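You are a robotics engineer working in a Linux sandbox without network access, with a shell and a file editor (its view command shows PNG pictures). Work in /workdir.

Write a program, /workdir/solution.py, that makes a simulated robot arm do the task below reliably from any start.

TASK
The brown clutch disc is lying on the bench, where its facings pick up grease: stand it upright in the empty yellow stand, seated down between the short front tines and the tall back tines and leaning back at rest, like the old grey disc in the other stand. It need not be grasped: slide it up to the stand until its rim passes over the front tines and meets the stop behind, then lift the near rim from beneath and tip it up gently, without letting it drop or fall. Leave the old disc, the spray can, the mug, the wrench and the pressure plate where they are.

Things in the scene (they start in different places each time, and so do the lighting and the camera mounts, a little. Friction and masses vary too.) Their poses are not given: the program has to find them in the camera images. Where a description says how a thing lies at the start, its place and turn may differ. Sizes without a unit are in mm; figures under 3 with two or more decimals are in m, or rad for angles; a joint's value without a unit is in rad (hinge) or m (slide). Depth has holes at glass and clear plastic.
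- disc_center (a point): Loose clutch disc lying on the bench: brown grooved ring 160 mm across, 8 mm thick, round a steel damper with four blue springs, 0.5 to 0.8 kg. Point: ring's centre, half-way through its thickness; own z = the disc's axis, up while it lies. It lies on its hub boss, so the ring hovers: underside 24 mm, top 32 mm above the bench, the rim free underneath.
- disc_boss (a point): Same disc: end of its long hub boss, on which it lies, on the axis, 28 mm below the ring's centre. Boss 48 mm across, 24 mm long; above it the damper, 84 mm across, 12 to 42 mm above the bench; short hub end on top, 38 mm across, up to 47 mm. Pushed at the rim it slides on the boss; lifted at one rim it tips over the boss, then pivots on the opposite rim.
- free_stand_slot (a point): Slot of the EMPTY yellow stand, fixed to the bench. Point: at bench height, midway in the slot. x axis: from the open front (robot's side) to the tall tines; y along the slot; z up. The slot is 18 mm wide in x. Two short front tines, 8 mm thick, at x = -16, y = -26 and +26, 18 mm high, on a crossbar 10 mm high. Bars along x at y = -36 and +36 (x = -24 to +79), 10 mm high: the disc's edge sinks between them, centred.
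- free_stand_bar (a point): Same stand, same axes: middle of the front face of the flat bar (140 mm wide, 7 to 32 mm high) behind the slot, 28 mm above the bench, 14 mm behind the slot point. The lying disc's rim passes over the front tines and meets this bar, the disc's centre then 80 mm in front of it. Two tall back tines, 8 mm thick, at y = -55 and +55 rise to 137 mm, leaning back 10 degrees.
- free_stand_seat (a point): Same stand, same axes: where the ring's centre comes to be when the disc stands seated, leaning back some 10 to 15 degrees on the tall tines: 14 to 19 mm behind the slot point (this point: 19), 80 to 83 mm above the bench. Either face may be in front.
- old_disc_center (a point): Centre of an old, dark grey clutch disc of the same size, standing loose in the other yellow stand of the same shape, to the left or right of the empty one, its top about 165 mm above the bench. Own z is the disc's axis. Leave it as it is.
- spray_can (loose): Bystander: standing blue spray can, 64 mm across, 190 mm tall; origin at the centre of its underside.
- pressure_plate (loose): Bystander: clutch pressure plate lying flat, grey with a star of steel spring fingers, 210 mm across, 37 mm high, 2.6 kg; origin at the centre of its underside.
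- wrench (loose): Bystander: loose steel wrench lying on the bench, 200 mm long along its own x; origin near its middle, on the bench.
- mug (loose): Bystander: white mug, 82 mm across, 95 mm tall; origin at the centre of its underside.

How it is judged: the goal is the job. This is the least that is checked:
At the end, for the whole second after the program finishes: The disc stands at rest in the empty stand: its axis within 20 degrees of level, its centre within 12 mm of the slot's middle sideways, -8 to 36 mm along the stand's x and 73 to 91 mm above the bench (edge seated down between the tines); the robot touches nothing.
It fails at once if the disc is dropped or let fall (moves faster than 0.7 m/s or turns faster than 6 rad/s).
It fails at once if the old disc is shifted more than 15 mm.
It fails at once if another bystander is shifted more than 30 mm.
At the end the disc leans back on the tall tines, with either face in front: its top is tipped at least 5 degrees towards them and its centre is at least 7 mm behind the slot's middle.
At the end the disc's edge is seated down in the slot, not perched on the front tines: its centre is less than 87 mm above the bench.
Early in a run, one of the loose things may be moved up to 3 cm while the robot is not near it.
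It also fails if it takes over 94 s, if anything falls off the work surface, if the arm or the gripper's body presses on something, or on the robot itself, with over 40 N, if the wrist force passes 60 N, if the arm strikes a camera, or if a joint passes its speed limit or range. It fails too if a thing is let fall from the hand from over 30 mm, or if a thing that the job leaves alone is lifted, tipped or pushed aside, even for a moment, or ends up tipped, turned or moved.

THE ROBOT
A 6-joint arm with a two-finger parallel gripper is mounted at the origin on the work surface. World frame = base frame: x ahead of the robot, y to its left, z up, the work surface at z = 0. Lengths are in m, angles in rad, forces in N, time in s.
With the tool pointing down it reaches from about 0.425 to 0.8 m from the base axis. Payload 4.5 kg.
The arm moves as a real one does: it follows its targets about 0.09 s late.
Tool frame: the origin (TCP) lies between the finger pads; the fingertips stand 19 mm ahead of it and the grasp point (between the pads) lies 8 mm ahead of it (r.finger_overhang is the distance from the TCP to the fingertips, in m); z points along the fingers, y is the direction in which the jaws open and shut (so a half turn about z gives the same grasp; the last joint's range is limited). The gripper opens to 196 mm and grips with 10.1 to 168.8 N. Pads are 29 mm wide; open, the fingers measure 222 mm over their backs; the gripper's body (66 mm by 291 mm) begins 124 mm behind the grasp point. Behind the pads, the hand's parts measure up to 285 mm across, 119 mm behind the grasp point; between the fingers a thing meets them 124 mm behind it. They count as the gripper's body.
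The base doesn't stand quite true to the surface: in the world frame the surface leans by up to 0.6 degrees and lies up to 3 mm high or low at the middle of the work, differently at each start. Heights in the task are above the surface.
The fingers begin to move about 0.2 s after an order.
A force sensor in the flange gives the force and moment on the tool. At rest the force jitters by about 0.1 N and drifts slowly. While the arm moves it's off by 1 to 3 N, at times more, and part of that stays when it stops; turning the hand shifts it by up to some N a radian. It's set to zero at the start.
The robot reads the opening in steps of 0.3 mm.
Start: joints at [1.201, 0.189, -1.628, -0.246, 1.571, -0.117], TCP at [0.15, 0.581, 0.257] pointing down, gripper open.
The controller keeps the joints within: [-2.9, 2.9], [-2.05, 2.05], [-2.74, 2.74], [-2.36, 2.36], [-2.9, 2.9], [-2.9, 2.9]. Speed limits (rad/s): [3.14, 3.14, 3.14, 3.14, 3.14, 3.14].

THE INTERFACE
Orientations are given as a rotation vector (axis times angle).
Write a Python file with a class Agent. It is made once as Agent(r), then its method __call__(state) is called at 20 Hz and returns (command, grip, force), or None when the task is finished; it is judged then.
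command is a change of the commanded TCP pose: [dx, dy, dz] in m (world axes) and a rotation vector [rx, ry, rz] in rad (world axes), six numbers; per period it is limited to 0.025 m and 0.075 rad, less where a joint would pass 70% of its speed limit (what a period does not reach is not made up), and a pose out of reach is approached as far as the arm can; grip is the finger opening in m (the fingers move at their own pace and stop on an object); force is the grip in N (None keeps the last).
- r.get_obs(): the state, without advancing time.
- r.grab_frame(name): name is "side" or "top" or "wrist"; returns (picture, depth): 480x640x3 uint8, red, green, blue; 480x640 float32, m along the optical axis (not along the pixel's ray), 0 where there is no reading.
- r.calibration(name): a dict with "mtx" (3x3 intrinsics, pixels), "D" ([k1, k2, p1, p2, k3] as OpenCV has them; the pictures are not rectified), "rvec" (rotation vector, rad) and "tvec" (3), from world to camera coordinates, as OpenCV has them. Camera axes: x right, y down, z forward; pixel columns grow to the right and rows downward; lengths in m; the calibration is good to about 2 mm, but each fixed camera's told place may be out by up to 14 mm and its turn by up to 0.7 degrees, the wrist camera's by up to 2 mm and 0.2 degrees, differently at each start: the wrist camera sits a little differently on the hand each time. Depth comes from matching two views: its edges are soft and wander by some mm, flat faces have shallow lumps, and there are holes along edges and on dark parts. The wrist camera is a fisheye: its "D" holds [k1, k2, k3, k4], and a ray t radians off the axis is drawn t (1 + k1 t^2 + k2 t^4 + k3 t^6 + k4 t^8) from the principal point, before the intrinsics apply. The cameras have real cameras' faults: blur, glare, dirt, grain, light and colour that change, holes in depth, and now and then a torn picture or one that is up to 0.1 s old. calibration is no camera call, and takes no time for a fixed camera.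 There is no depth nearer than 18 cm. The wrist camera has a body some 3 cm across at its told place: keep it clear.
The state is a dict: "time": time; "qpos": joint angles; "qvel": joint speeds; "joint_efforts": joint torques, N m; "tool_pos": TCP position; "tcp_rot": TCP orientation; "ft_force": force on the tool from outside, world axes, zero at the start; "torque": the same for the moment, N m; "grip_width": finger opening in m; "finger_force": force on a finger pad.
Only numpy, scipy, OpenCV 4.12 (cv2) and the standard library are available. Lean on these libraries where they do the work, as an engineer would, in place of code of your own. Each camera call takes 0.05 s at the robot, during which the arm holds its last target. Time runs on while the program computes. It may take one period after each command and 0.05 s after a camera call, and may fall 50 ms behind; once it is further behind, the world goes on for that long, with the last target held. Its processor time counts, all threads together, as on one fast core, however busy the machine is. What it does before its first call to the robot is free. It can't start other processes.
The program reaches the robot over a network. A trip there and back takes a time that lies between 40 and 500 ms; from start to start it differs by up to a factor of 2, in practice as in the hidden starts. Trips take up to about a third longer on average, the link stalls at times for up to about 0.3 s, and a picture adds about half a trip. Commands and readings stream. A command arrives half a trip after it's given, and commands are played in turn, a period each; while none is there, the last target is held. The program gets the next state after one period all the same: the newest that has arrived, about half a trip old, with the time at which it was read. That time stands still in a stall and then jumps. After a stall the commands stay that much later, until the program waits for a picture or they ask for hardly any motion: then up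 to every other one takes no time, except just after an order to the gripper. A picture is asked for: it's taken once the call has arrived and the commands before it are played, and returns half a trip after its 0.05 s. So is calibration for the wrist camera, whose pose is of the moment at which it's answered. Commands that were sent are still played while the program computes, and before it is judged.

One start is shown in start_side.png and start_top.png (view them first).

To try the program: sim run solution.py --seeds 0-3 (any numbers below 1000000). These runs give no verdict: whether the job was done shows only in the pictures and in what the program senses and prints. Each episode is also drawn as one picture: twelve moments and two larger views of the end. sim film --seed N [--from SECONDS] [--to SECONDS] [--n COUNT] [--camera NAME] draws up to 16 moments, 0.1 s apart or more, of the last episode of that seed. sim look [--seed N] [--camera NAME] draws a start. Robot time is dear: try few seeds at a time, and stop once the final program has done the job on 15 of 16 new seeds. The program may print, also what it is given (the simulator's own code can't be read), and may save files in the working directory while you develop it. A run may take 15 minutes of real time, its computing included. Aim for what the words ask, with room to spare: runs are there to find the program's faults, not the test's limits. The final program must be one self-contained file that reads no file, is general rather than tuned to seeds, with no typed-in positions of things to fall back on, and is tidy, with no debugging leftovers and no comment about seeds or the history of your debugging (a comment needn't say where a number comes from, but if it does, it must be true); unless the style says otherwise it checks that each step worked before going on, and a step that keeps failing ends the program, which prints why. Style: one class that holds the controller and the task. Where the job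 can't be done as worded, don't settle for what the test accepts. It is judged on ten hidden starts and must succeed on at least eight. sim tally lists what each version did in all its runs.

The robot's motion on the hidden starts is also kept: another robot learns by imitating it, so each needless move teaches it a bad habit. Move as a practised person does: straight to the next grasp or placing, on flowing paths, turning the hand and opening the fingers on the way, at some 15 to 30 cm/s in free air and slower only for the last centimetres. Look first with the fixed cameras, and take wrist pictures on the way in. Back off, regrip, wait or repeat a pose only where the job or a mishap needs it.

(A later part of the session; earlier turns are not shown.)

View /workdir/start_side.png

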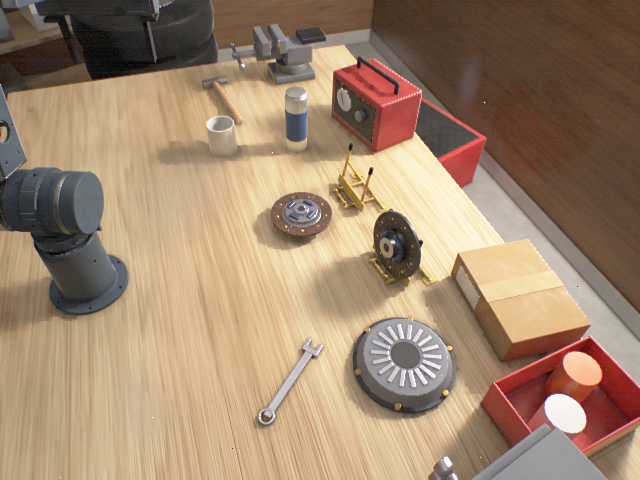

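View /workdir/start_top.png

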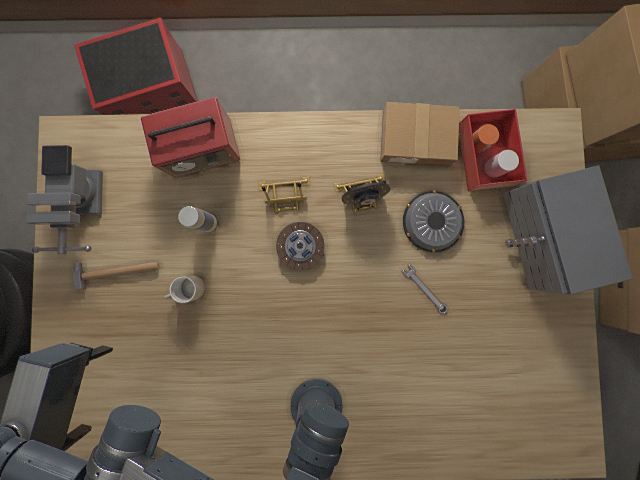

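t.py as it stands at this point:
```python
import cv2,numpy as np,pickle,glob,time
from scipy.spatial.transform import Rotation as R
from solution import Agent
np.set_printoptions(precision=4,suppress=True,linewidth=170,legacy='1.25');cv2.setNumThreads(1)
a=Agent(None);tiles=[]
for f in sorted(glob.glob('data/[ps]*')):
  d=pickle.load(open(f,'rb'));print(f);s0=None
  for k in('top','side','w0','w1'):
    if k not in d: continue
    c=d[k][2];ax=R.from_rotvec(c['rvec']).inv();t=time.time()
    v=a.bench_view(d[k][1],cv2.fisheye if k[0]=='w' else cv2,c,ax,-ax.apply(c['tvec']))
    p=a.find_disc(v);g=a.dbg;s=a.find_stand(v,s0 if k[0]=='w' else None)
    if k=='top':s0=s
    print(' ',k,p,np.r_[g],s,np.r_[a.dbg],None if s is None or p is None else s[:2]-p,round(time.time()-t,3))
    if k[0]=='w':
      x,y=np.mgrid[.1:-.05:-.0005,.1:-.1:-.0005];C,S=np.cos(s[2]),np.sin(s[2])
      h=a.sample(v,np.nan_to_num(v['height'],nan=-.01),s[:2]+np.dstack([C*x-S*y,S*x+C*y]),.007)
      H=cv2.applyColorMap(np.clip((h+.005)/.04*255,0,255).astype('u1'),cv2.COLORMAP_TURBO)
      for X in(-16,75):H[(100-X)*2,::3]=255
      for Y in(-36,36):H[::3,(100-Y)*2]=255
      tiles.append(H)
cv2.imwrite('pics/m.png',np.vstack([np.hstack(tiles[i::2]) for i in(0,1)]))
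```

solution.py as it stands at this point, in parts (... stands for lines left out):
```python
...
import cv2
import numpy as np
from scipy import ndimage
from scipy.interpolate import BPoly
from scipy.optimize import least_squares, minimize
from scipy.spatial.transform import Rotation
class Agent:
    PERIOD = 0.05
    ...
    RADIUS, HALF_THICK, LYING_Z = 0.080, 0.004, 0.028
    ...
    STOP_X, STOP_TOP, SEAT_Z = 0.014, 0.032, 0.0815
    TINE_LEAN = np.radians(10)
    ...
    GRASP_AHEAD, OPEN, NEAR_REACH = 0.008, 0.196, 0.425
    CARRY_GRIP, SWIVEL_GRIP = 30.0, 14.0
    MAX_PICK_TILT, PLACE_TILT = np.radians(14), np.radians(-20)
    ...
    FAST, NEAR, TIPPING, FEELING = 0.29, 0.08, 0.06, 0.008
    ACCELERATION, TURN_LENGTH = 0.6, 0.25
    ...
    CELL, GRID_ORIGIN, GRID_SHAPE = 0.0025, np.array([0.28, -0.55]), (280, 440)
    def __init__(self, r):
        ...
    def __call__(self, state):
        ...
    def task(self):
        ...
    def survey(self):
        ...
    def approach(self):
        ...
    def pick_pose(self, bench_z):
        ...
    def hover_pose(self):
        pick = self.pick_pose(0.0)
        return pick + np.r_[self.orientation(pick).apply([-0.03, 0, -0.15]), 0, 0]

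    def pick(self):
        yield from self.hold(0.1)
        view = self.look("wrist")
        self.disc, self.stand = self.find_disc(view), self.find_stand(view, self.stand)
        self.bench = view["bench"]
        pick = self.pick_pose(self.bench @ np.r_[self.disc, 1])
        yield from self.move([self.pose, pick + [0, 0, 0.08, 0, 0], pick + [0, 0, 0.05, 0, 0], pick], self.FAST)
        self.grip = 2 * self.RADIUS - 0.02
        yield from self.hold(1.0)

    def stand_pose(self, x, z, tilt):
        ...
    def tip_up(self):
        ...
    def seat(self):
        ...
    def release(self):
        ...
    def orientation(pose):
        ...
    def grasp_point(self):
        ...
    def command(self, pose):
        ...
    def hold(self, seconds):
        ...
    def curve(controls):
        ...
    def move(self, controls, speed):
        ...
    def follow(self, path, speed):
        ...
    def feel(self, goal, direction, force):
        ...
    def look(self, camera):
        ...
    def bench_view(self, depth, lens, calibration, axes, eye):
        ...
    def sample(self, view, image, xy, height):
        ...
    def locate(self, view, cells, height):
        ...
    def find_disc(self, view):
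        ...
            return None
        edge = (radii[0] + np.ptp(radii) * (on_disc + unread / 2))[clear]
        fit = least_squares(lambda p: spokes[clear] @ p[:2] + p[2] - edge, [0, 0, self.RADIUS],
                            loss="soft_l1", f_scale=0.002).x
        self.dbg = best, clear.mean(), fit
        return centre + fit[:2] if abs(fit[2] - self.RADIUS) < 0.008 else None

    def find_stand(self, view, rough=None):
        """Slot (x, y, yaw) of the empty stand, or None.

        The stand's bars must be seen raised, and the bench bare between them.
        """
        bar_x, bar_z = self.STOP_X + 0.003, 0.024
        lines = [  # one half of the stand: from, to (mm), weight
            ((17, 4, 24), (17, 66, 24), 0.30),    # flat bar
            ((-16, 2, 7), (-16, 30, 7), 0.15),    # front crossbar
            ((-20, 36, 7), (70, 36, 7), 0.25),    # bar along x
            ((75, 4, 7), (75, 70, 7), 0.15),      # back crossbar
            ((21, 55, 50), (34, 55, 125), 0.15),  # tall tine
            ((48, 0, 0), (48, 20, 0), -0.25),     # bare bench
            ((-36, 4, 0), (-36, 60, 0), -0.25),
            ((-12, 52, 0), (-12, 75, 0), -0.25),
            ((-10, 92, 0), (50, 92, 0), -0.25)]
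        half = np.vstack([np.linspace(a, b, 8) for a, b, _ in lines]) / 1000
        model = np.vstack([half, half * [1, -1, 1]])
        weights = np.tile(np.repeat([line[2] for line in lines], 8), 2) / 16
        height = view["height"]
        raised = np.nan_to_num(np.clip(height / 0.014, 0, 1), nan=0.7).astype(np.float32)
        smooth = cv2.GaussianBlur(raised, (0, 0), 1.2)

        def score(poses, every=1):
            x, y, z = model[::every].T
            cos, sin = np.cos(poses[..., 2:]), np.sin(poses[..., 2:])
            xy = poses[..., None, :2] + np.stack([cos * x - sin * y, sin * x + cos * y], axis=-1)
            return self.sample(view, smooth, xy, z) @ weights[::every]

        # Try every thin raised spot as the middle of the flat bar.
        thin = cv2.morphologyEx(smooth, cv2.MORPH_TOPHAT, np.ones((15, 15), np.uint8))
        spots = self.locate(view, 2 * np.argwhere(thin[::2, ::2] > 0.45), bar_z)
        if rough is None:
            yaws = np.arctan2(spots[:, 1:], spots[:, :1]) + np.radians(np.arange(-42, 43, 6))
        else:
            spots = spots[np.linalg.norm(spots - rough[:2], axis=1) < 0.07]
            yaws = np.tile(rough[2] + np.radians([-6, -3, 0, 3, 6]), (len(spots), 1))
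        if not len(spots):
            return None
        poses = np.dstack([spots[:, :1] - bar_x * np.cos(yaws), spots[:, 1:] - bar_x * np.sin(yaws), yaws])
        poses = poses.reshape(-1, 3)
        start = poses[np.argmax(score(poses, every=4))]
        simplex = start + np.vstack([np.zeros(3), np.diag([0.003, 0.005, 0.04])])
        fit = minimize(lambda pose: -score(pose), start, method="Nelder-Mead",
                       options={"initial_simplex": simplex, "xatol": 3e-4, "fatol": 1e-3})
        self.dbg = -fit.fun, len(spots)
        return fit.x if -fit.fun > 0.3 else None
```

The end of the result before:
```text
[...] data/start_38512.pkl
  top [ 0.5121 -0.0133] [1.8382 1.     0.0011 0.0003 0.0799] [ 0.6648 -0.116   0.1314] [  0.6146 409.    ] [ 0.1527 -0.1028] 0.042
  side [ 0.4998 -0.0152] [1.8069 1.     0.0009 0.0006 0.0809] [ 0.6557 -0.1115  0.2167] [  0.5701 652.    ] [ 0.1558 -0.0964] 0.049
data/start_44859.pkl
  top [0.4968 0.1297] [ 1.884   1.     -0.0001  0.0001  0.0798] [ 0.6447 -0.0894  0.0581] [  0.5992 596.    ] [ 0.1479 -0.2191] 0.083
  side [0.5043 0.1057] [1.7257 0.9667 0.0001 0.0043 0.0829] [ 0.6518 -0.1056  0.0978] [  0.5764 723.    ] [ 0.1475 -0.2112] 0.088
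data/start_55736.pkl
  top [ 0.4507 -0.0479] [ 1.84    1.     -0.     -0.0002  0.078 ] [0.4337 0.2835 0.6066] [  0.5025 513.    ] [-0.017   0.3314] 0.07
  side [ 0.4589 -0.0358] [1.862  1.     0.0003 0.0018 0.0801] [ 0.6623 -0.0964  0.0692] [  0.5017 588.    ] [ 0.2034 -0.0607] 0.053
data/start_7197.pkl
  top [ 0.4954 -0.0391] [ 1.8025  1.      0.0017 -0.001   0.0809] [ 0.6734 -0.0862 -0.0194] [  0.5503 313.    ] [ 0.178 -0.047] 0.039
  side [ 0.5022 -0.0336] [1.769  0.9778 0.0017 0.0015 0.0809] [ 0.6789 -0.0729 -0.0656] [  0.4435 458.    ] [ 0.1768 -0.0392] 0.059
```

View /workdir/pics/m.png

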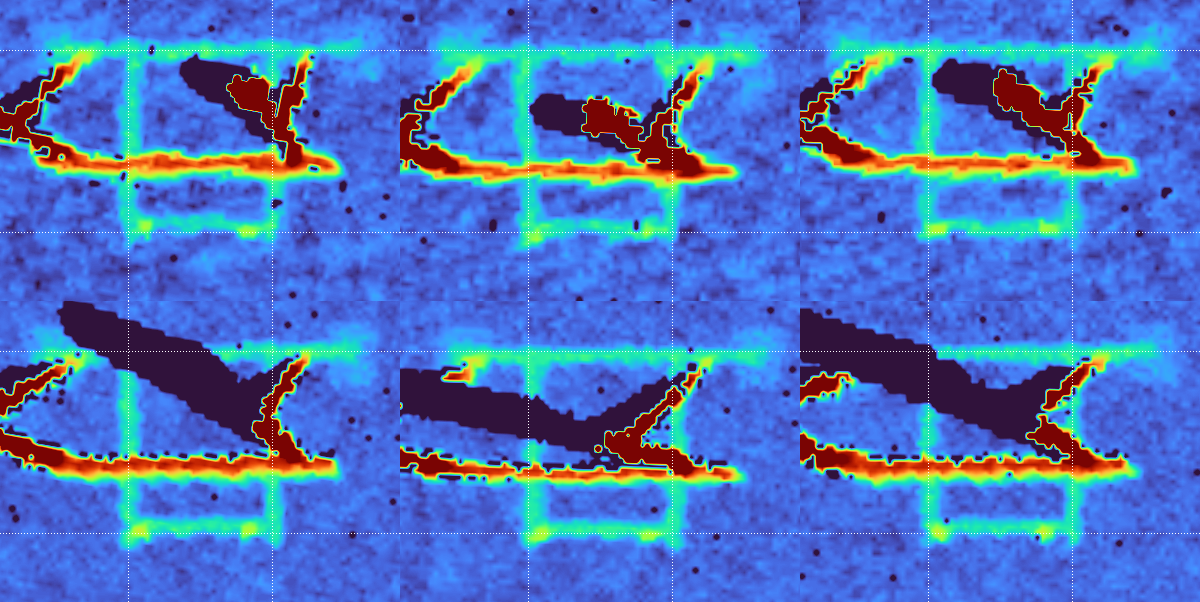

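```bash
cd /workdir; python3 - <<'E'
s=open('solution.py').read()
i=s.index('    def find_stand')
s=s[:i]+'''    def find_stand(self, view, rough=None):
        """Slot (x, y, yaw) of the empty stand, or None."""
        height = view["height"]
        tall = np.isnan(height) | (height > 0.04)
        low = np.where(tall, 0.2, np.clip(height / 0.014, 0, 1))
        low, tall = (cv2.GaussianBlur(image.astype(np.float32), (0, 0), 1.2) for image in (low, tall))

        def cover(image, lines, poses, count):
            """Mean of the image along the lines and their mirror images, per pose."""
            half = np.vstack([np.linspace(a, b, count) for a, b in lines]) / 1000
            x, y, z = np.vstack([half, half * [1, -1, 1]]).T
            cos, sin = np.cos(poses[..., 2:]), np.sin(poses[..., 2:])
            xy = poses[..., None, :2] + np.stack([cos * x - sin * y, sin * x + cos * y], axis=-1)
            return self.sample(view, image, xy, z).mean(axis=-1)

        def likeness(poses, count):
            return (cover(low, self.BARS, poses, count) + 0.3 * cover(tall, self.TALL_TINES, poses, count)
                    - cover(low + tall, self.BARE_BENCH, poses, count))

        # Try every thin, low spot as the middle of the flat bar.
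        bar_x, _, bar_z = np.array(self.BARS[0][0]) / 1000
        thin = cv2.morphologyEx(low, cv2.MORPH_TOPHAT, np.ones((21, 21), np.uint8))
        spots = self.locate(view, 2 * np.argwhere(thin[::2, ::2] > 0.4), bar_z)
        if rough is None:
            yaws = np.arctan2(spots[:, 1:], spots[:, :1]) + np.radians(np.arange(-42, 43, 6))
        else:
            spots = spots[np.linalg.norm(spots - rough[:2], axis=1) < 0.07]
            yaws = np.tile(rough[2] + np.radians([-6, -3, 0, 3, 6]), (len(spots), 1))
        if not len(spots):
            return None
        poses = np.dstack([spots[:, :1] - bar_x * np.cos(yaws), spots[:, 1:] - bar_x * np.sin(yaws), yaws])
        poses = poses.reshape(-1, 3)
        poses = poses[np.argsort(likeness(poses, 2))[-300:]]
        start = poses[np.argmax(likeness(poses, 8))]
        simplex = start + np.vstack([np.zeros(3), np.diag([0.002, 0.003, 0.03])])
        fit = minimize(lambda pose: -cover(low, self.BARS, pose, 12), start, method="Nelder-Mead",
                       options={"initial_simplex": simplex, "xatol": 3e-4, "fatol": 1e-3}).x
        self.dbg = likeness(fit, 8), max([0, *likeness(poses, 8)[np.linalg.norm(poses[:, :2] - fit[:2], axis=1) > .04]])
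        return fit if likeness(fit, 8) > 0.45 else None
'''
s=s.replace('''    # Hand.
''','''    # Lines on one half of the stand, from and to in mm, by which it is recognised.
    BARS = [((16, 4, 24), (16, 66, 24)), ((-16, 2, 7), (-16, 30, 7)), ((74, 4, 7), (74, 70, 7)),
            ((-20, 36, 7), (4, 36, 7)), ((36, 36, 7), (68, 36, 7))]
    TALL_TINES = [((25, 55, 70), (34, 55, 125))]
    BARE_BENCH = [((55, 4, 0), (55, 20, 0)), ((-36, 15, 0), (-36, 60, 0)),
                  ((-12, 52, 0), (-12, 75, 0)), ((0, 92, 0), (50, 92, 0))]
    # Hand.
''')
s=s.replace("apply([-0.03, 0, -0.15])","apply([-0.015, 0, -0.11])").replace("[0, 0, 0.08, 0, 0], pick + [0, 0, 0.05, 0, 0], pick]","[0, 0, 0.05, 0, 0], pick]")
open('solution.py','w').write(s)
E
python3 t.py
cat > mk.sh <<'E'
# builds dev.py: solution.py plus logging
cat solution.py - > dev.py <<'F'

import pickle
_A=Agent
class _R:
    def __init__(s,r): s.r=r; s.frames=[]
    def __getattr__(s,n): return getattr(s.r,n)
    def grab_frame(s,n):
        f=s.r.grab_frame(n); s.frames.append((n,*f,s.r.get_obs())); return f
class Agent(_A):
    def __init__(s,r): super().__init__(_R(r)); s.log=[]; s.views=[]
    def bench_view(s,depth,lens,c,axes,eye):
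        s.views.append((c,axes.as_rotvec(),eye)); return super().bench_view(depth,lens,c,axes,eye)
    def __call__(s,st):
        o=super().__call__(st); g=s.steps; names=[]
        while g is not None: names.append(g.__name__); g=g.gi_yieldfrom
        s.log.append((st,s.pose.copy(),'/'.join(names[1:])))
        if o is None:
            f='data/run_%d.pkl'%(abs(s.r.calibration('top')['tvec'][0])*1e6); print(f,s.disc,s.stand,s.bench)
            pickle.dump(dict(log=s.log,frames=s.r.frames,views=s.views,stand=s.stand,disc=s.disc,bench=s.bench),open(f,'wb'))
        return o
F
E
cat > lg.py <<'E'
import pickle,sys,glob,os,numpy as np
from scipy.spatial.transform import Rotation as R
np.set_printoptions(precision=1,suppress=True,linewidth=200,floatmode='fixed',sign=' ')
f=sys.argv[3] if len(sys.argv)>3 else max(glob.glob('data/run*'),key=os.path.getmtime)
d=pickle.load(open(f,'rb'));s=d['stand'];Q=R.from_euler('z',-s[2]);o=np.r_[s[:2],d['bench']@np.r_[s[:2],1]]
for st,p,n in d['log'][::int(sys.argv[2])]:
    if st['time']<float(sys.argv[1]):continue
    g=st['tool_pos']+R.from_rotvec(st['tcp_rot']).apply([0,0,.008])
    print('%5.2f'%st['time'],n,Q.apply(p[:3]-o)*1e3,Q.apply(g-o)*1e3,'F',Q.apply(st['ft_force']),'M %.2f w %.1f f %.0f'%(Q.apply(st['torque'])[1],st['grip_width']*1e3,st['finger_force']))
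E
sh mk.sh; sim run dev.py --seeds 0; python3 lg.py 3 2
```

```text
data/p1_25786.pkl
  top [0.4888 0.0085] [ 1.863   1.      0.0013 -0.0006  0.0806] [0.6659 0.1429 0.1627] [0.6797 0.4039] [0.1771 0.1344] 0.253
  side [0.4637 0.011 ] [ 1.8089  1.     -0.0003  0.0011  0.0822] [0.4142 0.022  0.1136] [0.4739 0.4912] [-0.0495  0.011 ] 0.288
  w0 [0.4971 0.0066] [ 1.9309  1.     -0.0011 -0.0005  0.0806] [0.6556 0.1304 0.1793] [0.5576 0.1292] [0.1585 0.1238] 0.071
  w1 [0.498  0.0074] [ 1.6632  0.7667 -0.0019  0.0006  0.0809] [0.6556 0.1313 0.1723] [0.5057 0.1287] [0.1575 0.1239] 0.069
data/p1_49619.pkl
  top [0.4842 0.1447] [ 1.8623  1.     -0.0002 -0.0005  0.0807] [0.6338 0.1779 0.0524] [0.5705 0.4937] [0.1495 0.0332] 0.223
  side [0.4815 0.1338] [1.7915 0.9333 0.001  0.0016 0.0816] None [0.0837 0.4389] None 0.26
  w0 [0.5027 0.1542] [ 1.9108  1.     -0.0008  0.0012  0.0804] [0.6387 0.1861 0.036 ] [0.6933 0.2433] [0.1359 0.0319] 0.071
  w1 [0.5027 0.1559] [ 1.424   0.7333 -0.0024  0.0016  0.0809] [0.6384 0.1887 0.0325] [0.6731 0.2172] [0.1357 0.0328] 0.073
data/p1_61064.pkl
  top [0.473  0.0024] [1.8415 1.     0.0009 0.001  0.0785] [0.669  0.1837 0.0784] [0.7579 0.4689] [0.1959 0.1812] 0.223
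  side [0.4821 0.0207] [1.791  0.9667 0.0011 0.0031 0.0817] None [0.2626 0.4825] None 0.282
  w0 [0.4773 0.0057] [ 1.8794  1.     -0.0009  0.001   0.08  ] [0.6732 0.1845 0.0239] [0.4971 0.145 ] [0.1959 0.1788] 0.068
  w1 [0.5013 0.0034] [ 1.629   0.7667 -0.0025  0.0011  0.0805] [0.6739 0.1838 0.0155] [0.5054 0.1768] [0.1726 0.1804] 0.072
data/start_38512.pkl
  top [ 0.5121 -0.0133] [1.8382 1.     0.0011 0.0003 0.0799] [ 0.6673 -0.1151  0.1148] [0.7456 0.4883] [ 0.1552 -0.1018] 0.175
  side [ 0.4998 -0.0152] [1.8069 1.     0.0009 0.0006 0.0809] [ 0.6567 -0.117   0.1898] [0.614  0.4706] [ 0.1569 -0.1019] 0.182
data/start_44859.pkl
  top [0.4968 0.1297] [ 1.884   1.     -0.0001  0.0001  0.0798] [ 0.6462 -0.0907  0.0343] [0.7027 0.5104] [ 0.1495 -0.2204] 0.158
  side [0.5043 0.1057] [1.7257 0.9667 0.0001 0.0043 0.0829] [ 0.6515 -0.1092  0.0944] [0.6215 0.4683] [ 0.1473 -0.2149] 0.172
data/start_55736.pkl
  top [ 0.4507 -0.0479] [ 1.84    1.     -0.     -0.0002  0.078 ] [ 0.6528 -0.1152  0.0371] [0.5576 0.438 ] [ 0.2021 -0.0674] 0.143
  side [ 0.4589 -0.0358] [1.862  1.     0.0003 0.0018 0.0801] [ 0.6632 -0.103   0.0397] [0.5678 0.538 ] [ 0.2042 -0.0673] 0.191
data/start_7197.pkl
  top [ 0.4954 -0.0391] [ 1.8025  1.      0.0017 -0.001   0.0809] [ 0.675  -0.0855 -0.0397] [0.6161 0.4221] [ 0.1796 -0.0463] 0.144
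  side [ 0.5022 -0.0336] [1.769  0.9778 0.0017 0.0015 0.0809] None [0.1592 0.5348] None 0.182
seed 0: ran (18.07 s, 0.23 s of it while the program computed)
  peaks (forces smoothed over 0.04 s; joint_speed as a share of its limit): {'wrist_N': 17.19, 'joint_speed': 0.69}
  printed:
    Done: the disc stands in the stand.
    data/run_38512.pkl [ 0.50870539 -0.03050819] [ 0.66454299 -0.11909859  0.12403363] [0.00052348 0.00815693 0.00164263]
seed 0 drawn, picture: /workdir/pics/film_8_0.png
1 run
 3.02 approach/move/follow [-204.5  192.4  231.0] [-231.9  263.6  242.3] F [ 2.4 -4.0  2.7] M 0.42 w 195.9 f 0
 3.13 approach/move/follow [-195.3  168.6  223.8] [-221.6  237.1  239.7] F [ 2.4 -2.9  0.9] M 0.45 w 195.9 f 0
 3.23 approach/move/follow [-186.7  146.6  211.4] [-212.9  214.8  236.7] F [ 2.4 -4.5  2.0] M 0.47 w 195.9 f 0
 3.33 approach/move/follow [-180.8  131.3  189.7] [-202.6  188.6  231.5] F [ 3.2 -4.0  0.9] M 0.48 w 195.9 f 0
 3.42 approach/move/follow [-179.0  126.6  166.6] [-194.1  166.9  224.4] F [ 2.1 -4.0  3.1] M 0.48 w 195.9 f 0
 3.52 approach/move/follow [-178.6  125.7  148.7] [-185.5  145.4  211.2] F [ 4.4 -5.4  2.5] M 0.41 w 195.9 f 0
 3.63 approach/move/follow [-178.6  125.6  136.8] [-179.9  130.6  187.7] F [ 2.8 -6.3 -0.8] M 0.45 w 195.9 f 0
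 3.73 approach/move/follow [-178.6  125.6  131.2] [-178.7  126.4  166.9] F [ 2.0 -4.8 -0.3] M 0.57 w 195.9 f 0
 3.83 pick/hold [-178.6  125.6  130.1] [-178.5  125.4  148.1] F [ 3.5 -4.6  0.1] M 0.58 w 195.9 f 0
 3.93 pick/move/follow [-178.2  125.4  129.5] [-178.6  125.3  137.2] F [ 2.2 -3.3 -1.3] M 0.60 w 195.9 f 0
 4.36 pick/move/follow [-175.3  123.9  125.2] [-178.4  125.5  130.7] F [ 3.1 -3.5  0.7] M 0.55 w 195.9 f 0
 4.46 pick/move/follow [-169.8  120.9  116.2] [-178.4  125.5  130.5] F [ 3.0 -3.6  1.2] M 0.55 w 195.9 f 0
 4.56 pick/move/follow [-162.2  116.9  102.2] [-177.5  125.2  128.8] F [ 3.0 -2.9  1.9] M 0.55 w 195.9 f 0
 4.66 pick/move/follow [-153.7  112.4   82.5] [-174.5  123.7  123.4] F [ 2.2 -4.0  2.0] M 0.61 w 195.9 f 0
 4.75 pick/move/follow [-147.5  109.2   61.8] [-169.2  120.9  114.7] F [ 1.8 -4.7  3.0] M 0.59 w 195.9 f 0
 4.85 pick/move/follow [-144.7  107.7   45.7] [-161.4  116.9  100.4] F [ 2.7 -4.8  2.0] M 0.54 w 195.9 f 0
 4.96 pick/move/follow [-143.8  107.3   34.8] [-152.7  112.2   79.1] F [ 3.7 -4.4  1.4] M 0.48 w 195.9 f 0
 5.05 pick/move/follow [-143.7  107.2   29.3] [-147.9  109.6   60.6] F [ 3.6 -4.8 -0.4] M 0.48 w 195.9 f 0
 5.15 pick/hold [-143.7  107.2   28.6] [-145.5  108.2   44.6] F [ 1.2 -4.4 -1.5] M 0.57 w 195.9 f 0
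 5.25 pick/hold [-143.7  107.2   28.6] [-144.3  107.6   34.2] F [ 2.8 -5.4 -0.1] M 0.56 w 195.9 f 0
 5.36 pick/hold [-143.7  107.2   28.6] [-143.8  107.4   29.2] F [ 3.0 -3.5  0.3] M 0.56 w 195.9 f 0
 5.45 pick/hold [-143.7  107.2   28.6] [-143.6  107.4   28.8] F [ 2.9 -3.8  1.1] M 0.54 w 195.9 f 0
 5.56 pick/hold [-143.7  107.2   28.6] [-143.4  107.3   28.9] F [ 3.2 -3.9  1.1] M 0.54 w 191.1 f 0
 5.65 pick/hold [-143.7  107.2   28.6] [-143.5  107.3   28.9] F [ 2.8 -3.6  1.1] M 0.54 w 173.6 f 0
 5.76 pick/hold [-143.7  107.2   28.6] [-143.5  107.3   28.9] F [ 3.4 -4.2  0.7] M 0.47 w 159.5 f 30
 5.85 pick/hold [-143.7  107.2   28.6] [-143.5  107.3   28.9] F [ 3.4 -4.2  0.7] M 0.48 w 159.5 f 30
 5.95 pick/hold [-143.7  107.2   28.6] [-143.5  107.3   28.9] F [ 3.5 -4.2  0.7] M 0.50 w 159.5 f 30
 6.06 pick/hold [-143.7  107.2   28.6] [-143.5  107.3   28.9] F [ 3.4 -4.1  0.8] M 0.48 w 159.5 f 30
 6.16 tip_up/follow [-143.7  107.2   29.8] [-143.5  107.3   28.9] F [ 3.9 -4.2  0.8] M 0.36 w 159.5 f 30
 6.25 tip_up/follow [-143.6  107.0   35.0] [-143.5  107.3   28.9] F [ 3.8 -4.1  0.9] M 0.37 w 159.5 f 30
 6.36 tip_up/follow [-143.2  105.5   46.0] [-143.5  107.3   28.9] F [ 3.9 -4.2  0.6] M 0.37 w 159.5 f 30
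 6.46 tip_up/follow [-141.8  100.5   60.5] [-144.6  107.7   29.3] F [ 3.0 -4.0 -7.6] M 1.04 w 159.5 f 30
 6.55 tip_up/follow [-138.6   90.3   74.4] [-145.5  107.9   34.1] F [ 1.1 -4.0 -7.8] M 1.11 w 159.5 f 30
 6.65 tip_up/follow [-133.6   75.5   84.0] [-144.9  106.2   44.9] F [ 2.4 -2.9 -7.0] M 1.06 w 159.5 f 30
 6.76 tip_up/follow [-127.5   59.7   88.3] [-142.7  100.0   59.8] F [ 0.7 -2.4 -4.9] M 0.93 w 159.5 f 30
 6.85 tip_up/follow [-120.4   43.7   88.6] [-139.2   90.4   71.4] F [ 2.8 -2.8 -3.2] M 0.66 w 159.5 f 30
 6.96 tip_up/follow [-111.6   28.2   85.6] [-133.5   75.2   80.7] F [ 1.3 -3.5 -4.1] M 0.25 w 159.5 f 30
 7.05 tip_up/follow [-100.3   14.0   79.5] [-127.4   60.6   85.5] F [ 2.4 -4.5 -3.6] M -0.13 w 159.5 f 30
 7.16 tip_up/follow [-86.5   4.4  72.1] [-119.3   43.4   86.2] F [ 3.3 -2.3 -3.4] M -0.51 w 159.5 f 30
 7.26 tip_up/follow [-72.0   0.6  66.7] [-110.1   28.0   82.8] F [ 2.1 -3.2 -6.6] M -0.85 w 159.5 f 30
 7.35 tip_up/follow [-60.9   0.0  64.7] [-99.7  15.3  77.2] F [ 4.1 -5.6 -6.2] M -1.25 w 159.5 f 30
 7.45 tip_up/follow [-55.3   0.0  64.4] [-86.5   6.0  69.9] F [ 3.6 -4.7 -8.9] M -1.61 w 159.5 f 30
 7.56 tip_up/follow [-54.2   0.0  65.1] [-72.0   2.4  64.1] F [ 4.6 -4.1 -9.4] M -1.83 w 159.5 f 30
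 7.65 tip_up/follow [-53.3  -0.0  66.5] [-62.6   1.8  62.3] F [ 3.9 -4.3 -8.7] M -1.87 w 159.5 f 30
 7.75 tip_up/follow [-51.6  -0.0  69.0] [-57.2   1.6  62.2] F [ 1.3 -3.4 -7.0] M -1.01 w 159.5 f 14
 7.86 tip_up/follow [-49.8  -0.0  71.4] [-55.9   1.6  63.2] F [-1.5 -3.4 -6.8] M -0.29 w 159.5 f 14
 7.96 tip_up/follow [-48.0   0.0  73.7] [-54.3   1.5  65.3] F [-1.8 -3.5 -7.1] M -0.35 w 159.5 f 14
 8.05 tip_up/follow [-46.1   0.0  76.0] [-52.2   1.3  67.9] F [-0.4 -2.9 -7.3] M -0.58 w 159.5 f 14
 8.15 tip_up/follow [-44.1   0.0  78.2] [-50.1   1.3  70.5] F [-0.5 -3.4 -7.2] M -0.74 w 159.5 f 14
 8.26 tip_up/follow [-42.0  -0.0  80.3] [-48.0   1.3  73.0] F [ 0.7 -3.9 -7.5] M -0.92 w 159.5 f 14
 8.36 tip_up/follow [-39.7   0.0  82.2] [-46.0   1.3  75.3] F [ 0.4 -4.9 -7.7] M -1.04 w 159.5 f 14
 8.45 tip_up/follow [-37.1   0.0  83.7] [-44.1   1.3  77.3] F [ 0.3 -3.8 -7.5] M -1.06 w 159.5 f 14
 8.55 tip_up/follow [-34.5  -0.0  85.1] [-42.0   1.3  79.4] F [ 0.7 -3.9 -8.2] M -1.06 w 159.5 f 14
 8.66 tip_up/follow [-31.8  -0.0  86.3] [-39.5   1.3  81.4] F [-0.0 -4.7 -7.7] M -0.86 w 159.5 f 14
 8.75 tip_up/follow [-29.0   0.0  87.4] [-37.1   1.4  82.7] F [ 0.8 -3.7 -7.4] M -0.90 w 159.5 f 14
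 8.85 tip_up/follow [-26.2   0.0  88.5] [-34.5   1.4  84.1] F [ 0.3 -3.5 -7.8] M -0.95 w 159.5 f 14
 8.95 tip_up/follow [-23.4   0.0  89.3] [-31.8   1.4  85.3] F [-0.5 -4.2 -7.5] M -0.96 w 159.5 f 14
 9.05 tip_up/follow [-20.5   0.0  90.1] [-29.0   1.4  86.4] F [-0.2 -4.5 -7.5] M -0.98 w 159.5 f 14
 9.15 tip_up/follow [-17.6   0.0  90.7] [-26.2   1.4  87.4] F [ 0.9 -4.0 -7.3] M -1.01 w 159.5 f 14
 9.25 tip_up/follow [-14.7  -0.0  91.2] [-23.3   1.5  88.2] F [ 0.7 -3.9 -7.0] M -1.03 w 159.5 f 14
 9.35 tip_up/follow [-11.7  -0.0  91.6] [-20.5   1.5  89.0] F [ 1.5 -4.0 -7.5] M -1.05 w 159.5 f 14
 9.45 tip_up/follow [-8.7 -0.0 91.9] [-17.6   1.4  89.6] F [ 0.9 -3.8 -7.3] M -1.06 w 159.5 f 14
 9.56 tip_up/follow [-5.8  0.0 92.0] [-14.4   1.4  90.1] F [ 1.3 -3.9 -7.6] M -1.08 w 159.5 f 14
 9.65 tip_up/follow [-2.8 -0.0 92.1] [-12.2   1.5  90.4] F [ 0.8 -4.6 -7.1] M -1.06 w 159.5 f 14
 9.76 tip_up/follow [ 0.2 -0.0 92.0] [-9.7  1.4 90.7] F [ 1.0 -4.4 -7.4] M -1.07 w 159.5 f 14
 9.86 tip_up/follow [  3.1   0.0  91.8] [-6.7  1.4 90.9] F [ 0.7 -4.0 -7.3] M -1.12 w 159.5 f 14
 9.95 tip_up/follow [  6.1   0.0  91.5] [-4.0  1.4 90.9] F [ 0.9 -4.0 -7.1] M -1.11 w 159.5 f 14
10.05 tip_up/follow [  8.5   0.0  91.2] [-1.0  1.4 90.9] F [ 0.8 -3.4 -7.7] M -1.11 w 159.5 f 14
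10.15 tip_up/follow [10.0 -0.0 91.0] [  1.9   1.4  90.7] F [ 1.6 -3.2 -7.6] M -1.13 w 159.5 f 14
10.25 seat/hold [10.0 -0.0 91.0] [  4.9   1.4  90.5] F [ 0.5 -3.8 -7.2] M -1.12 w 159.5 f 14
10.36 seat/hold [10.0 -0.0 91.0] [  7.7   1.5  90.1] F [ 1.5 -4.5 -7.2] M -1.17 w 159.5 f 14
10.45 seat/hold [10.0 -0.0 91.0] [  9.2   1.5  89.9] F [ 1.7 -3.4 -7.7] M -1.20 w 159.5 f 14
10.55 seat/feel [10.8 -0.0 90.9] [  9.7   1.5  89.8] F [ 1.4 -3.4 -7.5] M -1.12 w 159.5 f 14
10.65 seat/feel [11.6 -0.0 90.8] [  9.7   1.5  89.8] F [ 1.2 -3.4 -7.6] M -1.11 w 159.5 f 14
10.76 seat/feel [12.4 -0.0 90.7] [  9.9   1.5  89.8] F [ 0.6 -3.8 -7.5] M -1.12 w 159.5 f 14
10.85 seat/feel [13.2 -0.0 90.6] [ 10.6   1.5  89.8] F [ 0.9 -3.5 -7.5] M -1.12 w 159.5 f 14
10.95 seat/feel [14.0 -0.0 90.6] [ 11.4   1.4  89.7] F [ 1.3 -3.7 -7.5] M -1.13 w 159.5 f 14
11.05 seat/feel [14.8 -0.0 90.5] [ 12.2   1.4  89.6] F [ 1.5 -3.6 -7.5] M -1.10 w 159.5 f 14
11.15 seat/feel [15.6 -0.0 90.4] [ 13.0   1.4  89.5] F [ 0.9 -3.8 -8.1] M -1.15 w 159.5 f 14
11.26 seat/feel [16.4 -0.0 90.3] [ 13.9   1.4  89.4] F [ 0.5 -4.3 -7.7] M -1.10 w 159.5 f 14
11.35 seat/feel [17.2 -0.0 90.2] [ 14.6   1.4  89.3] F [ 0.5 -3.8 -7.8] M -1.10 w 159.5 f 14
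11.45 seat/feel [18.0 -0.0 90.1] [ 15.4   1.4  89.2] F [ 0.7 -3.9 -8.0] M -1.10 w 159.5 f 14
11.55 seat/feel [18.8 -0.0 90.0] [ 16.2   1.4  89.1] F [ 1.2 -3.6 -7.7] M -1.11 w 159.5 f 14
11.65 seat/feel [ 19.6   0.0  89.9] [ 17.0   1.4  89.0] F [ 1.0 -3.6 -7.2] M -1.11 w 159.5 f 14
11.76 seat/feel [20.4 -0.0 89.8] [ 17.8   1.4  88.9] F [ 0.9 -4.0 -7.3] M -1.04 w 159.5 f 14
11.86 seat/feel [21.2 -0.0 89.8] [ 18.6   1.4  88.8] F [ 0.8 -3.8 -7.2] M -1.01 w 159.5 f 14
11.95 seat/feel [ 22.0   0.0  89.7] [ 19.0   1.5  88.6] F [-3.0 -4.3 -6.2] M 0.28 w 159.5 f 14
12.05 seat/hold [ 22.0   0.0  89.7] [ 19.0   1.5  88.2] F [-8.9 -3.7 -4.4] M 1.82 w 159.5 f 14
12.15 seat/hold [ 22.0   0.0  89.7] [ 19.2   1.4  87.8] F [-10.8  -3.5  -3.0] M 2.62 w 159.5 f 14
12.26 seat/hold [ 22.0   0.0  89.7] [ 19.3   1.4  87.5] F [-14.0  -2.9  -2.3] M 3.40 w 159.5 f 14
12.36 seat/hold [ 22.0   0.0  89.7] [ 19.3   1.4  87.4] F [-14.5  -3.1  -2.4] M 3.49 w 159.5 f 14
12.44 seat/hold [ 22.0   0.0  89.7] [ 19.3   1.3  87.4] F [-14.7  -2.6  -2.1] M 3.47 w 159.5 f 14
12.55 seat/move/follow [ 21.0   0.0  89.7] [ 19.3   1.3  87.4] F [-14.6  -3.0  -2.0] M 3.46 w 159.5 f 14
12.65 seat/move/follow [19.0 -0.0 89.7] [ 19.3   1.3  87.4] F [-14.4  -2.9  -2.0] M 3.48 w 159.5 f 14
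12.75 seat/move/follow [ 18.0   0.0  89.7] [ 19.3   1.3  87.4] F [-13.2  -3.1  -4.4] M 2.68 w 159.5 f 14
12.85 seat/hold [ 18.0   0.0  89.7] [ 19.1   1.4  87.7] F [-3.5 -4.3 -7.9] M -0.19 w 159.5 f 14
12.96 seat/hold [ 18.0   0.0  89.7] [ 18.9   2.0  88.5] F [ 3.3 -4.2 -7.2] M -1.74 w 159.5 f 14
13.05 seat/hold [ 18.0   0.0  89.7] [ 18.2   1.9  88.4] F [ 2.8 -4.2 -8.2] M -1.76 w 159.5 f 14
13.16 seat/feel [ 17.8   0.0  88.9] [ 18.1   1.7  88.5] F [ 2.8 -4.1 -7.8] M -1.78 w 159.5 f 14
13.25 seat/feel [17.7 -0.0 88.1] [ 18.0   1.6  88.6] F [ 2.7 -4.0 -7.9] M -1.79 w 159.5 f 14
13.36 seat/feel [ 17.5   0.0  87.3] [ 17.9   1.6  88.5] F [ 2.6 -3.9 -8.0] M -1.77 w 159.5 f 14
13.45 seat/feel [ 17.4   0.0  86.5] [ 17.8   1.6  88.1] F [ 2.2 -3.5 -7.4] M -1.75 w 159.5 f 14
13.56 seat/feel [ 17.2   0.0  85.7] [ 17.6   1.6  87.1] F [ 2.2 -3.8 -7.9] M -1.75 w 159.5 f 14
13.66 seat/feel [ 17.1   0.0  84.9] [ 17.4   1.6  86.1] F [ 2.6 -4.3 -8.0] M -1.76 w 159.5 f 14
13.75 seat/feel [ 16.9   0.0  84.1] [ 17.2   1.7  85.4] F [ 2.5 -3.9 -7.9] M -1.79 w 159.5 f 14
13.85 seat/feel [ 16.8   0.0  83.3] [ 17.1   1.7  84.5] F [ 2.5 -3.9 -7.7] M -1.77 w 159.5 f 14
13.95 seat/hold [ 16.7   0.0  82.9] [ 17.1   1.5  84.0] F [ 2.3 -4.6 -4.2] M -1.48 w 159.5 f 14
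14.05 seat/hold [ 16.7   0.0  82.9] [ 17.2   1.0  83.5] F [ 2.1 -5.4  0.3] M -0.90 w 159.5 f 14
14.16 seat/hold [ 16.7   0.0  82.9] [ 17.3   0.6  83.1] F [ 0.3 -5.4  9.8] M 0.64 w 159.5 f 14
14.25 seat/hold [ 16.7   0.0  82.9] [ 17.4   0.5  83.0] F [-0.8 -4.9 11.7] M 1.06 w 159.5 f 14
14.35 seat/hold [ 16.7   0.0  82.9] [ 17.4   0.5  83.0] F [-0.7 -5.1 11.3] M 1.00 w 159.5 f 14
14.45 release/hold [ 16.7   0.0  82.9] [ 17.4   0.5  83.0] F [-0.9 -5.1 11.2] M 0.99 w 159.5 f 14
14.56 release/hold [ 16.7   0.0  82.9] [ 17.4   0.5  83.0] F [-0.8 -5.2 11.3] M 0.98 w 159.5 f 14
14.65 release/hold [ 16.7   0.0  82.9] [ 17.4   0.5  83.0] F [-0.8 -5.0 11.1] M 1.00 w 159.5 f 14
14.76 release/hold [ 16.7   0.0  82.9] [ 17.4   0.5  83.0] F [-0.6 -5.1 11.0] M 1.00 w 159.5 f 14
14.86 release/hold [ 16.7   0.0  82.9] [ 17.1   0.8  82.5] F [ 1.8 -3.8 -2.1] M -1.08 w 164.3 f 0
14.96 release/hold [ 16.7   0.0  82.9] [ 16.7   1.1  82.1] F [ 2.4 -3.7 -1.7] M -1.10 w 183.8 f 0
15.06 release/hold [ 16.7   0.0  82.9] [ 16.7   1.2  82.0] F [ 2.5 -3.4 -1.7] M -1.11 w 194.5 f 0
15.16 release/move/follow [ 16.7   0.0  83.6] [ 16.7   1.3  82.0] F [ 2.4 -3.8 -1.8] M -1.10 w 195.9 f 0
15.26 release/move/follow [ 16.7   0.0  89.5] [ 16.7   1.3  82.0] F [ 2.3 -3.9 -1.6] M -1.10 w 195.9 f 0
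15.35 release/move/follow [  16.7    0.0  101.4] [ 16.7   1.3  82.0] F [ 2.6 -4.3 -1.3] M -1.13 w 195.9 f 0
15.45 release/move/follow [ 16.7  -0.0 119.2] [ 15.8   1.7  82.3] F [ 2.7 -3.5 -2.6] M -1.14 w 195.9 f 0
15.56 release/move/follow [  16.7    0.0  142.9] [ 15.3   1.9  88.4] F [ 2.3 -5.0 -4.1] M -1.20 w 195.9 f 0
15.65 release/move/follow [  16.7    0.0  166.6] [  15.8    1.7  100.5] F [ 3.6 -5.3 -4.0] M -1.19 w 195.9 f 0
15.76 release/move/follow [  16.7    0.0  184.3] [  16.0    1.7  120.7] F [ 4.0 -3.8 -4.1] M -1.18 w 195.9 f 0
15.85 release/move/follow [  16.7    0.0  196.2] [  16.3    1.6  142.6] F [ 2.7 -3.6 -2.3] M -1.09 w 195.9 f 0
15.96 release/move/follow [  16.7    0.0  202.1] [  16.8    1.4  168.5] F [ 2.8 -3.4 -0.8] M -1.04 w 195.9 f 0
16.06 release/hold [  16.7    0.0  202.9] [  17.1    1.3  186.4] F [ 3.3 -4.4 -0.2] M -1.02 w 195.9 f 0
16.16  [  16.7    0.0  202.9] [  16.9    1.3  197.3] F [ 2.5 -3.9 -0.7] M -1.05 w 195.9 f 0
```

View /workdir/pics/film_8_0.png

```bash
cd /workdir; cat > v5.py <<'E'
import cv2,numpy as np,pickle,glob,os
from scipy.spatial.transform import Rotation as R
from solution import Agent
d=pickle.load(open(max(glob.glob('data/run*'),key=os.path.getmtime),'rb'));a=Agent(None)
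A=[];B=[]
for (n,im,z,o),(c,ax,eye) in list(zip(d['frames'],d['views']))[1:]:
    v=a.bench_view(z,cv2.fisheye if n=='wrist' else cv2,c,R.from_rotvec(ax),eye)
    im=im[120:300,200:440] if n=='wrist' else im[170:320,300:500]
    A.append(cv2.resize(im[...,::-1],(640,480),interpolation=cv2.INTER_CUBIC))
    h=v['height'];H=cv2.applyColorMap(np.clip(np.sqrt(np.nan_to_num(h+.003).clip(0)/.17)*255,0,255).astype('u1'),cv2.COLORMAP_TURBO);H[np.isnan(h)]=0
    B.append(cv2.resize(H[::-1,::-1][50:230,100:340],(640,480)));print(n,v['bench'],eye)
cv2.imwrite('pics/m.png',np.vstack([np.hstack(A),np.hstack(B)]))
E
python3 v5.py
```

View /workdir/pics/m.png

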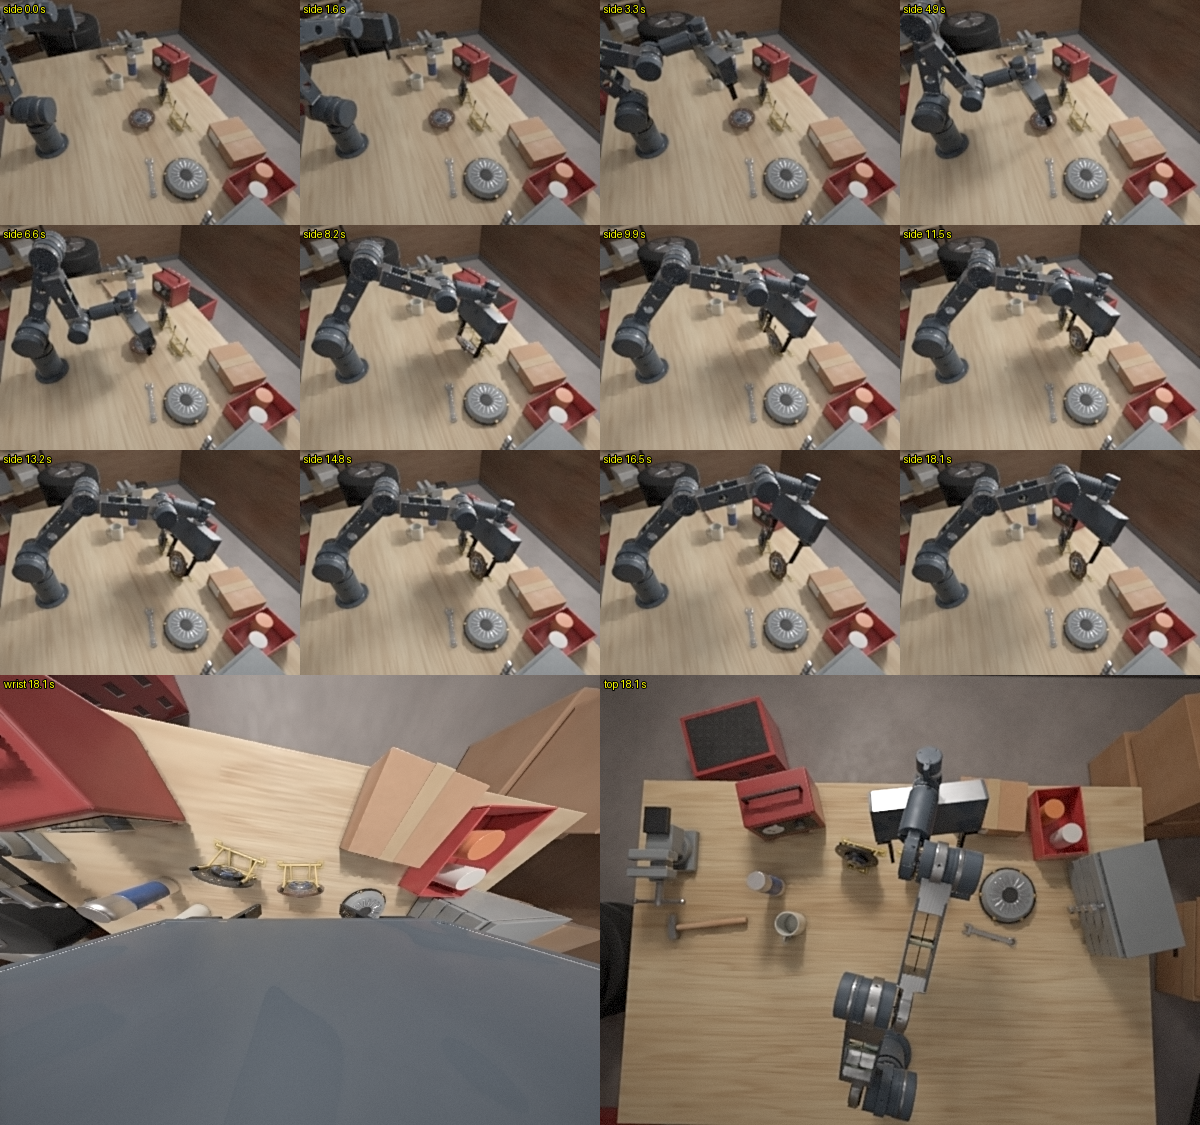

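```text
wrist [0.00052348 0.00815693 0.00164263] [ 0.48500176 -0.01451803  0.37688446]
wrist [-0.00088463  0.00730218  0.0028063 ] [ 0.8342435  -0.09584888  0.39295273]
side [-0.00954099  0.01048898  0.00347906] [ 0.25473296 -0.81818374  0.90598973]
```

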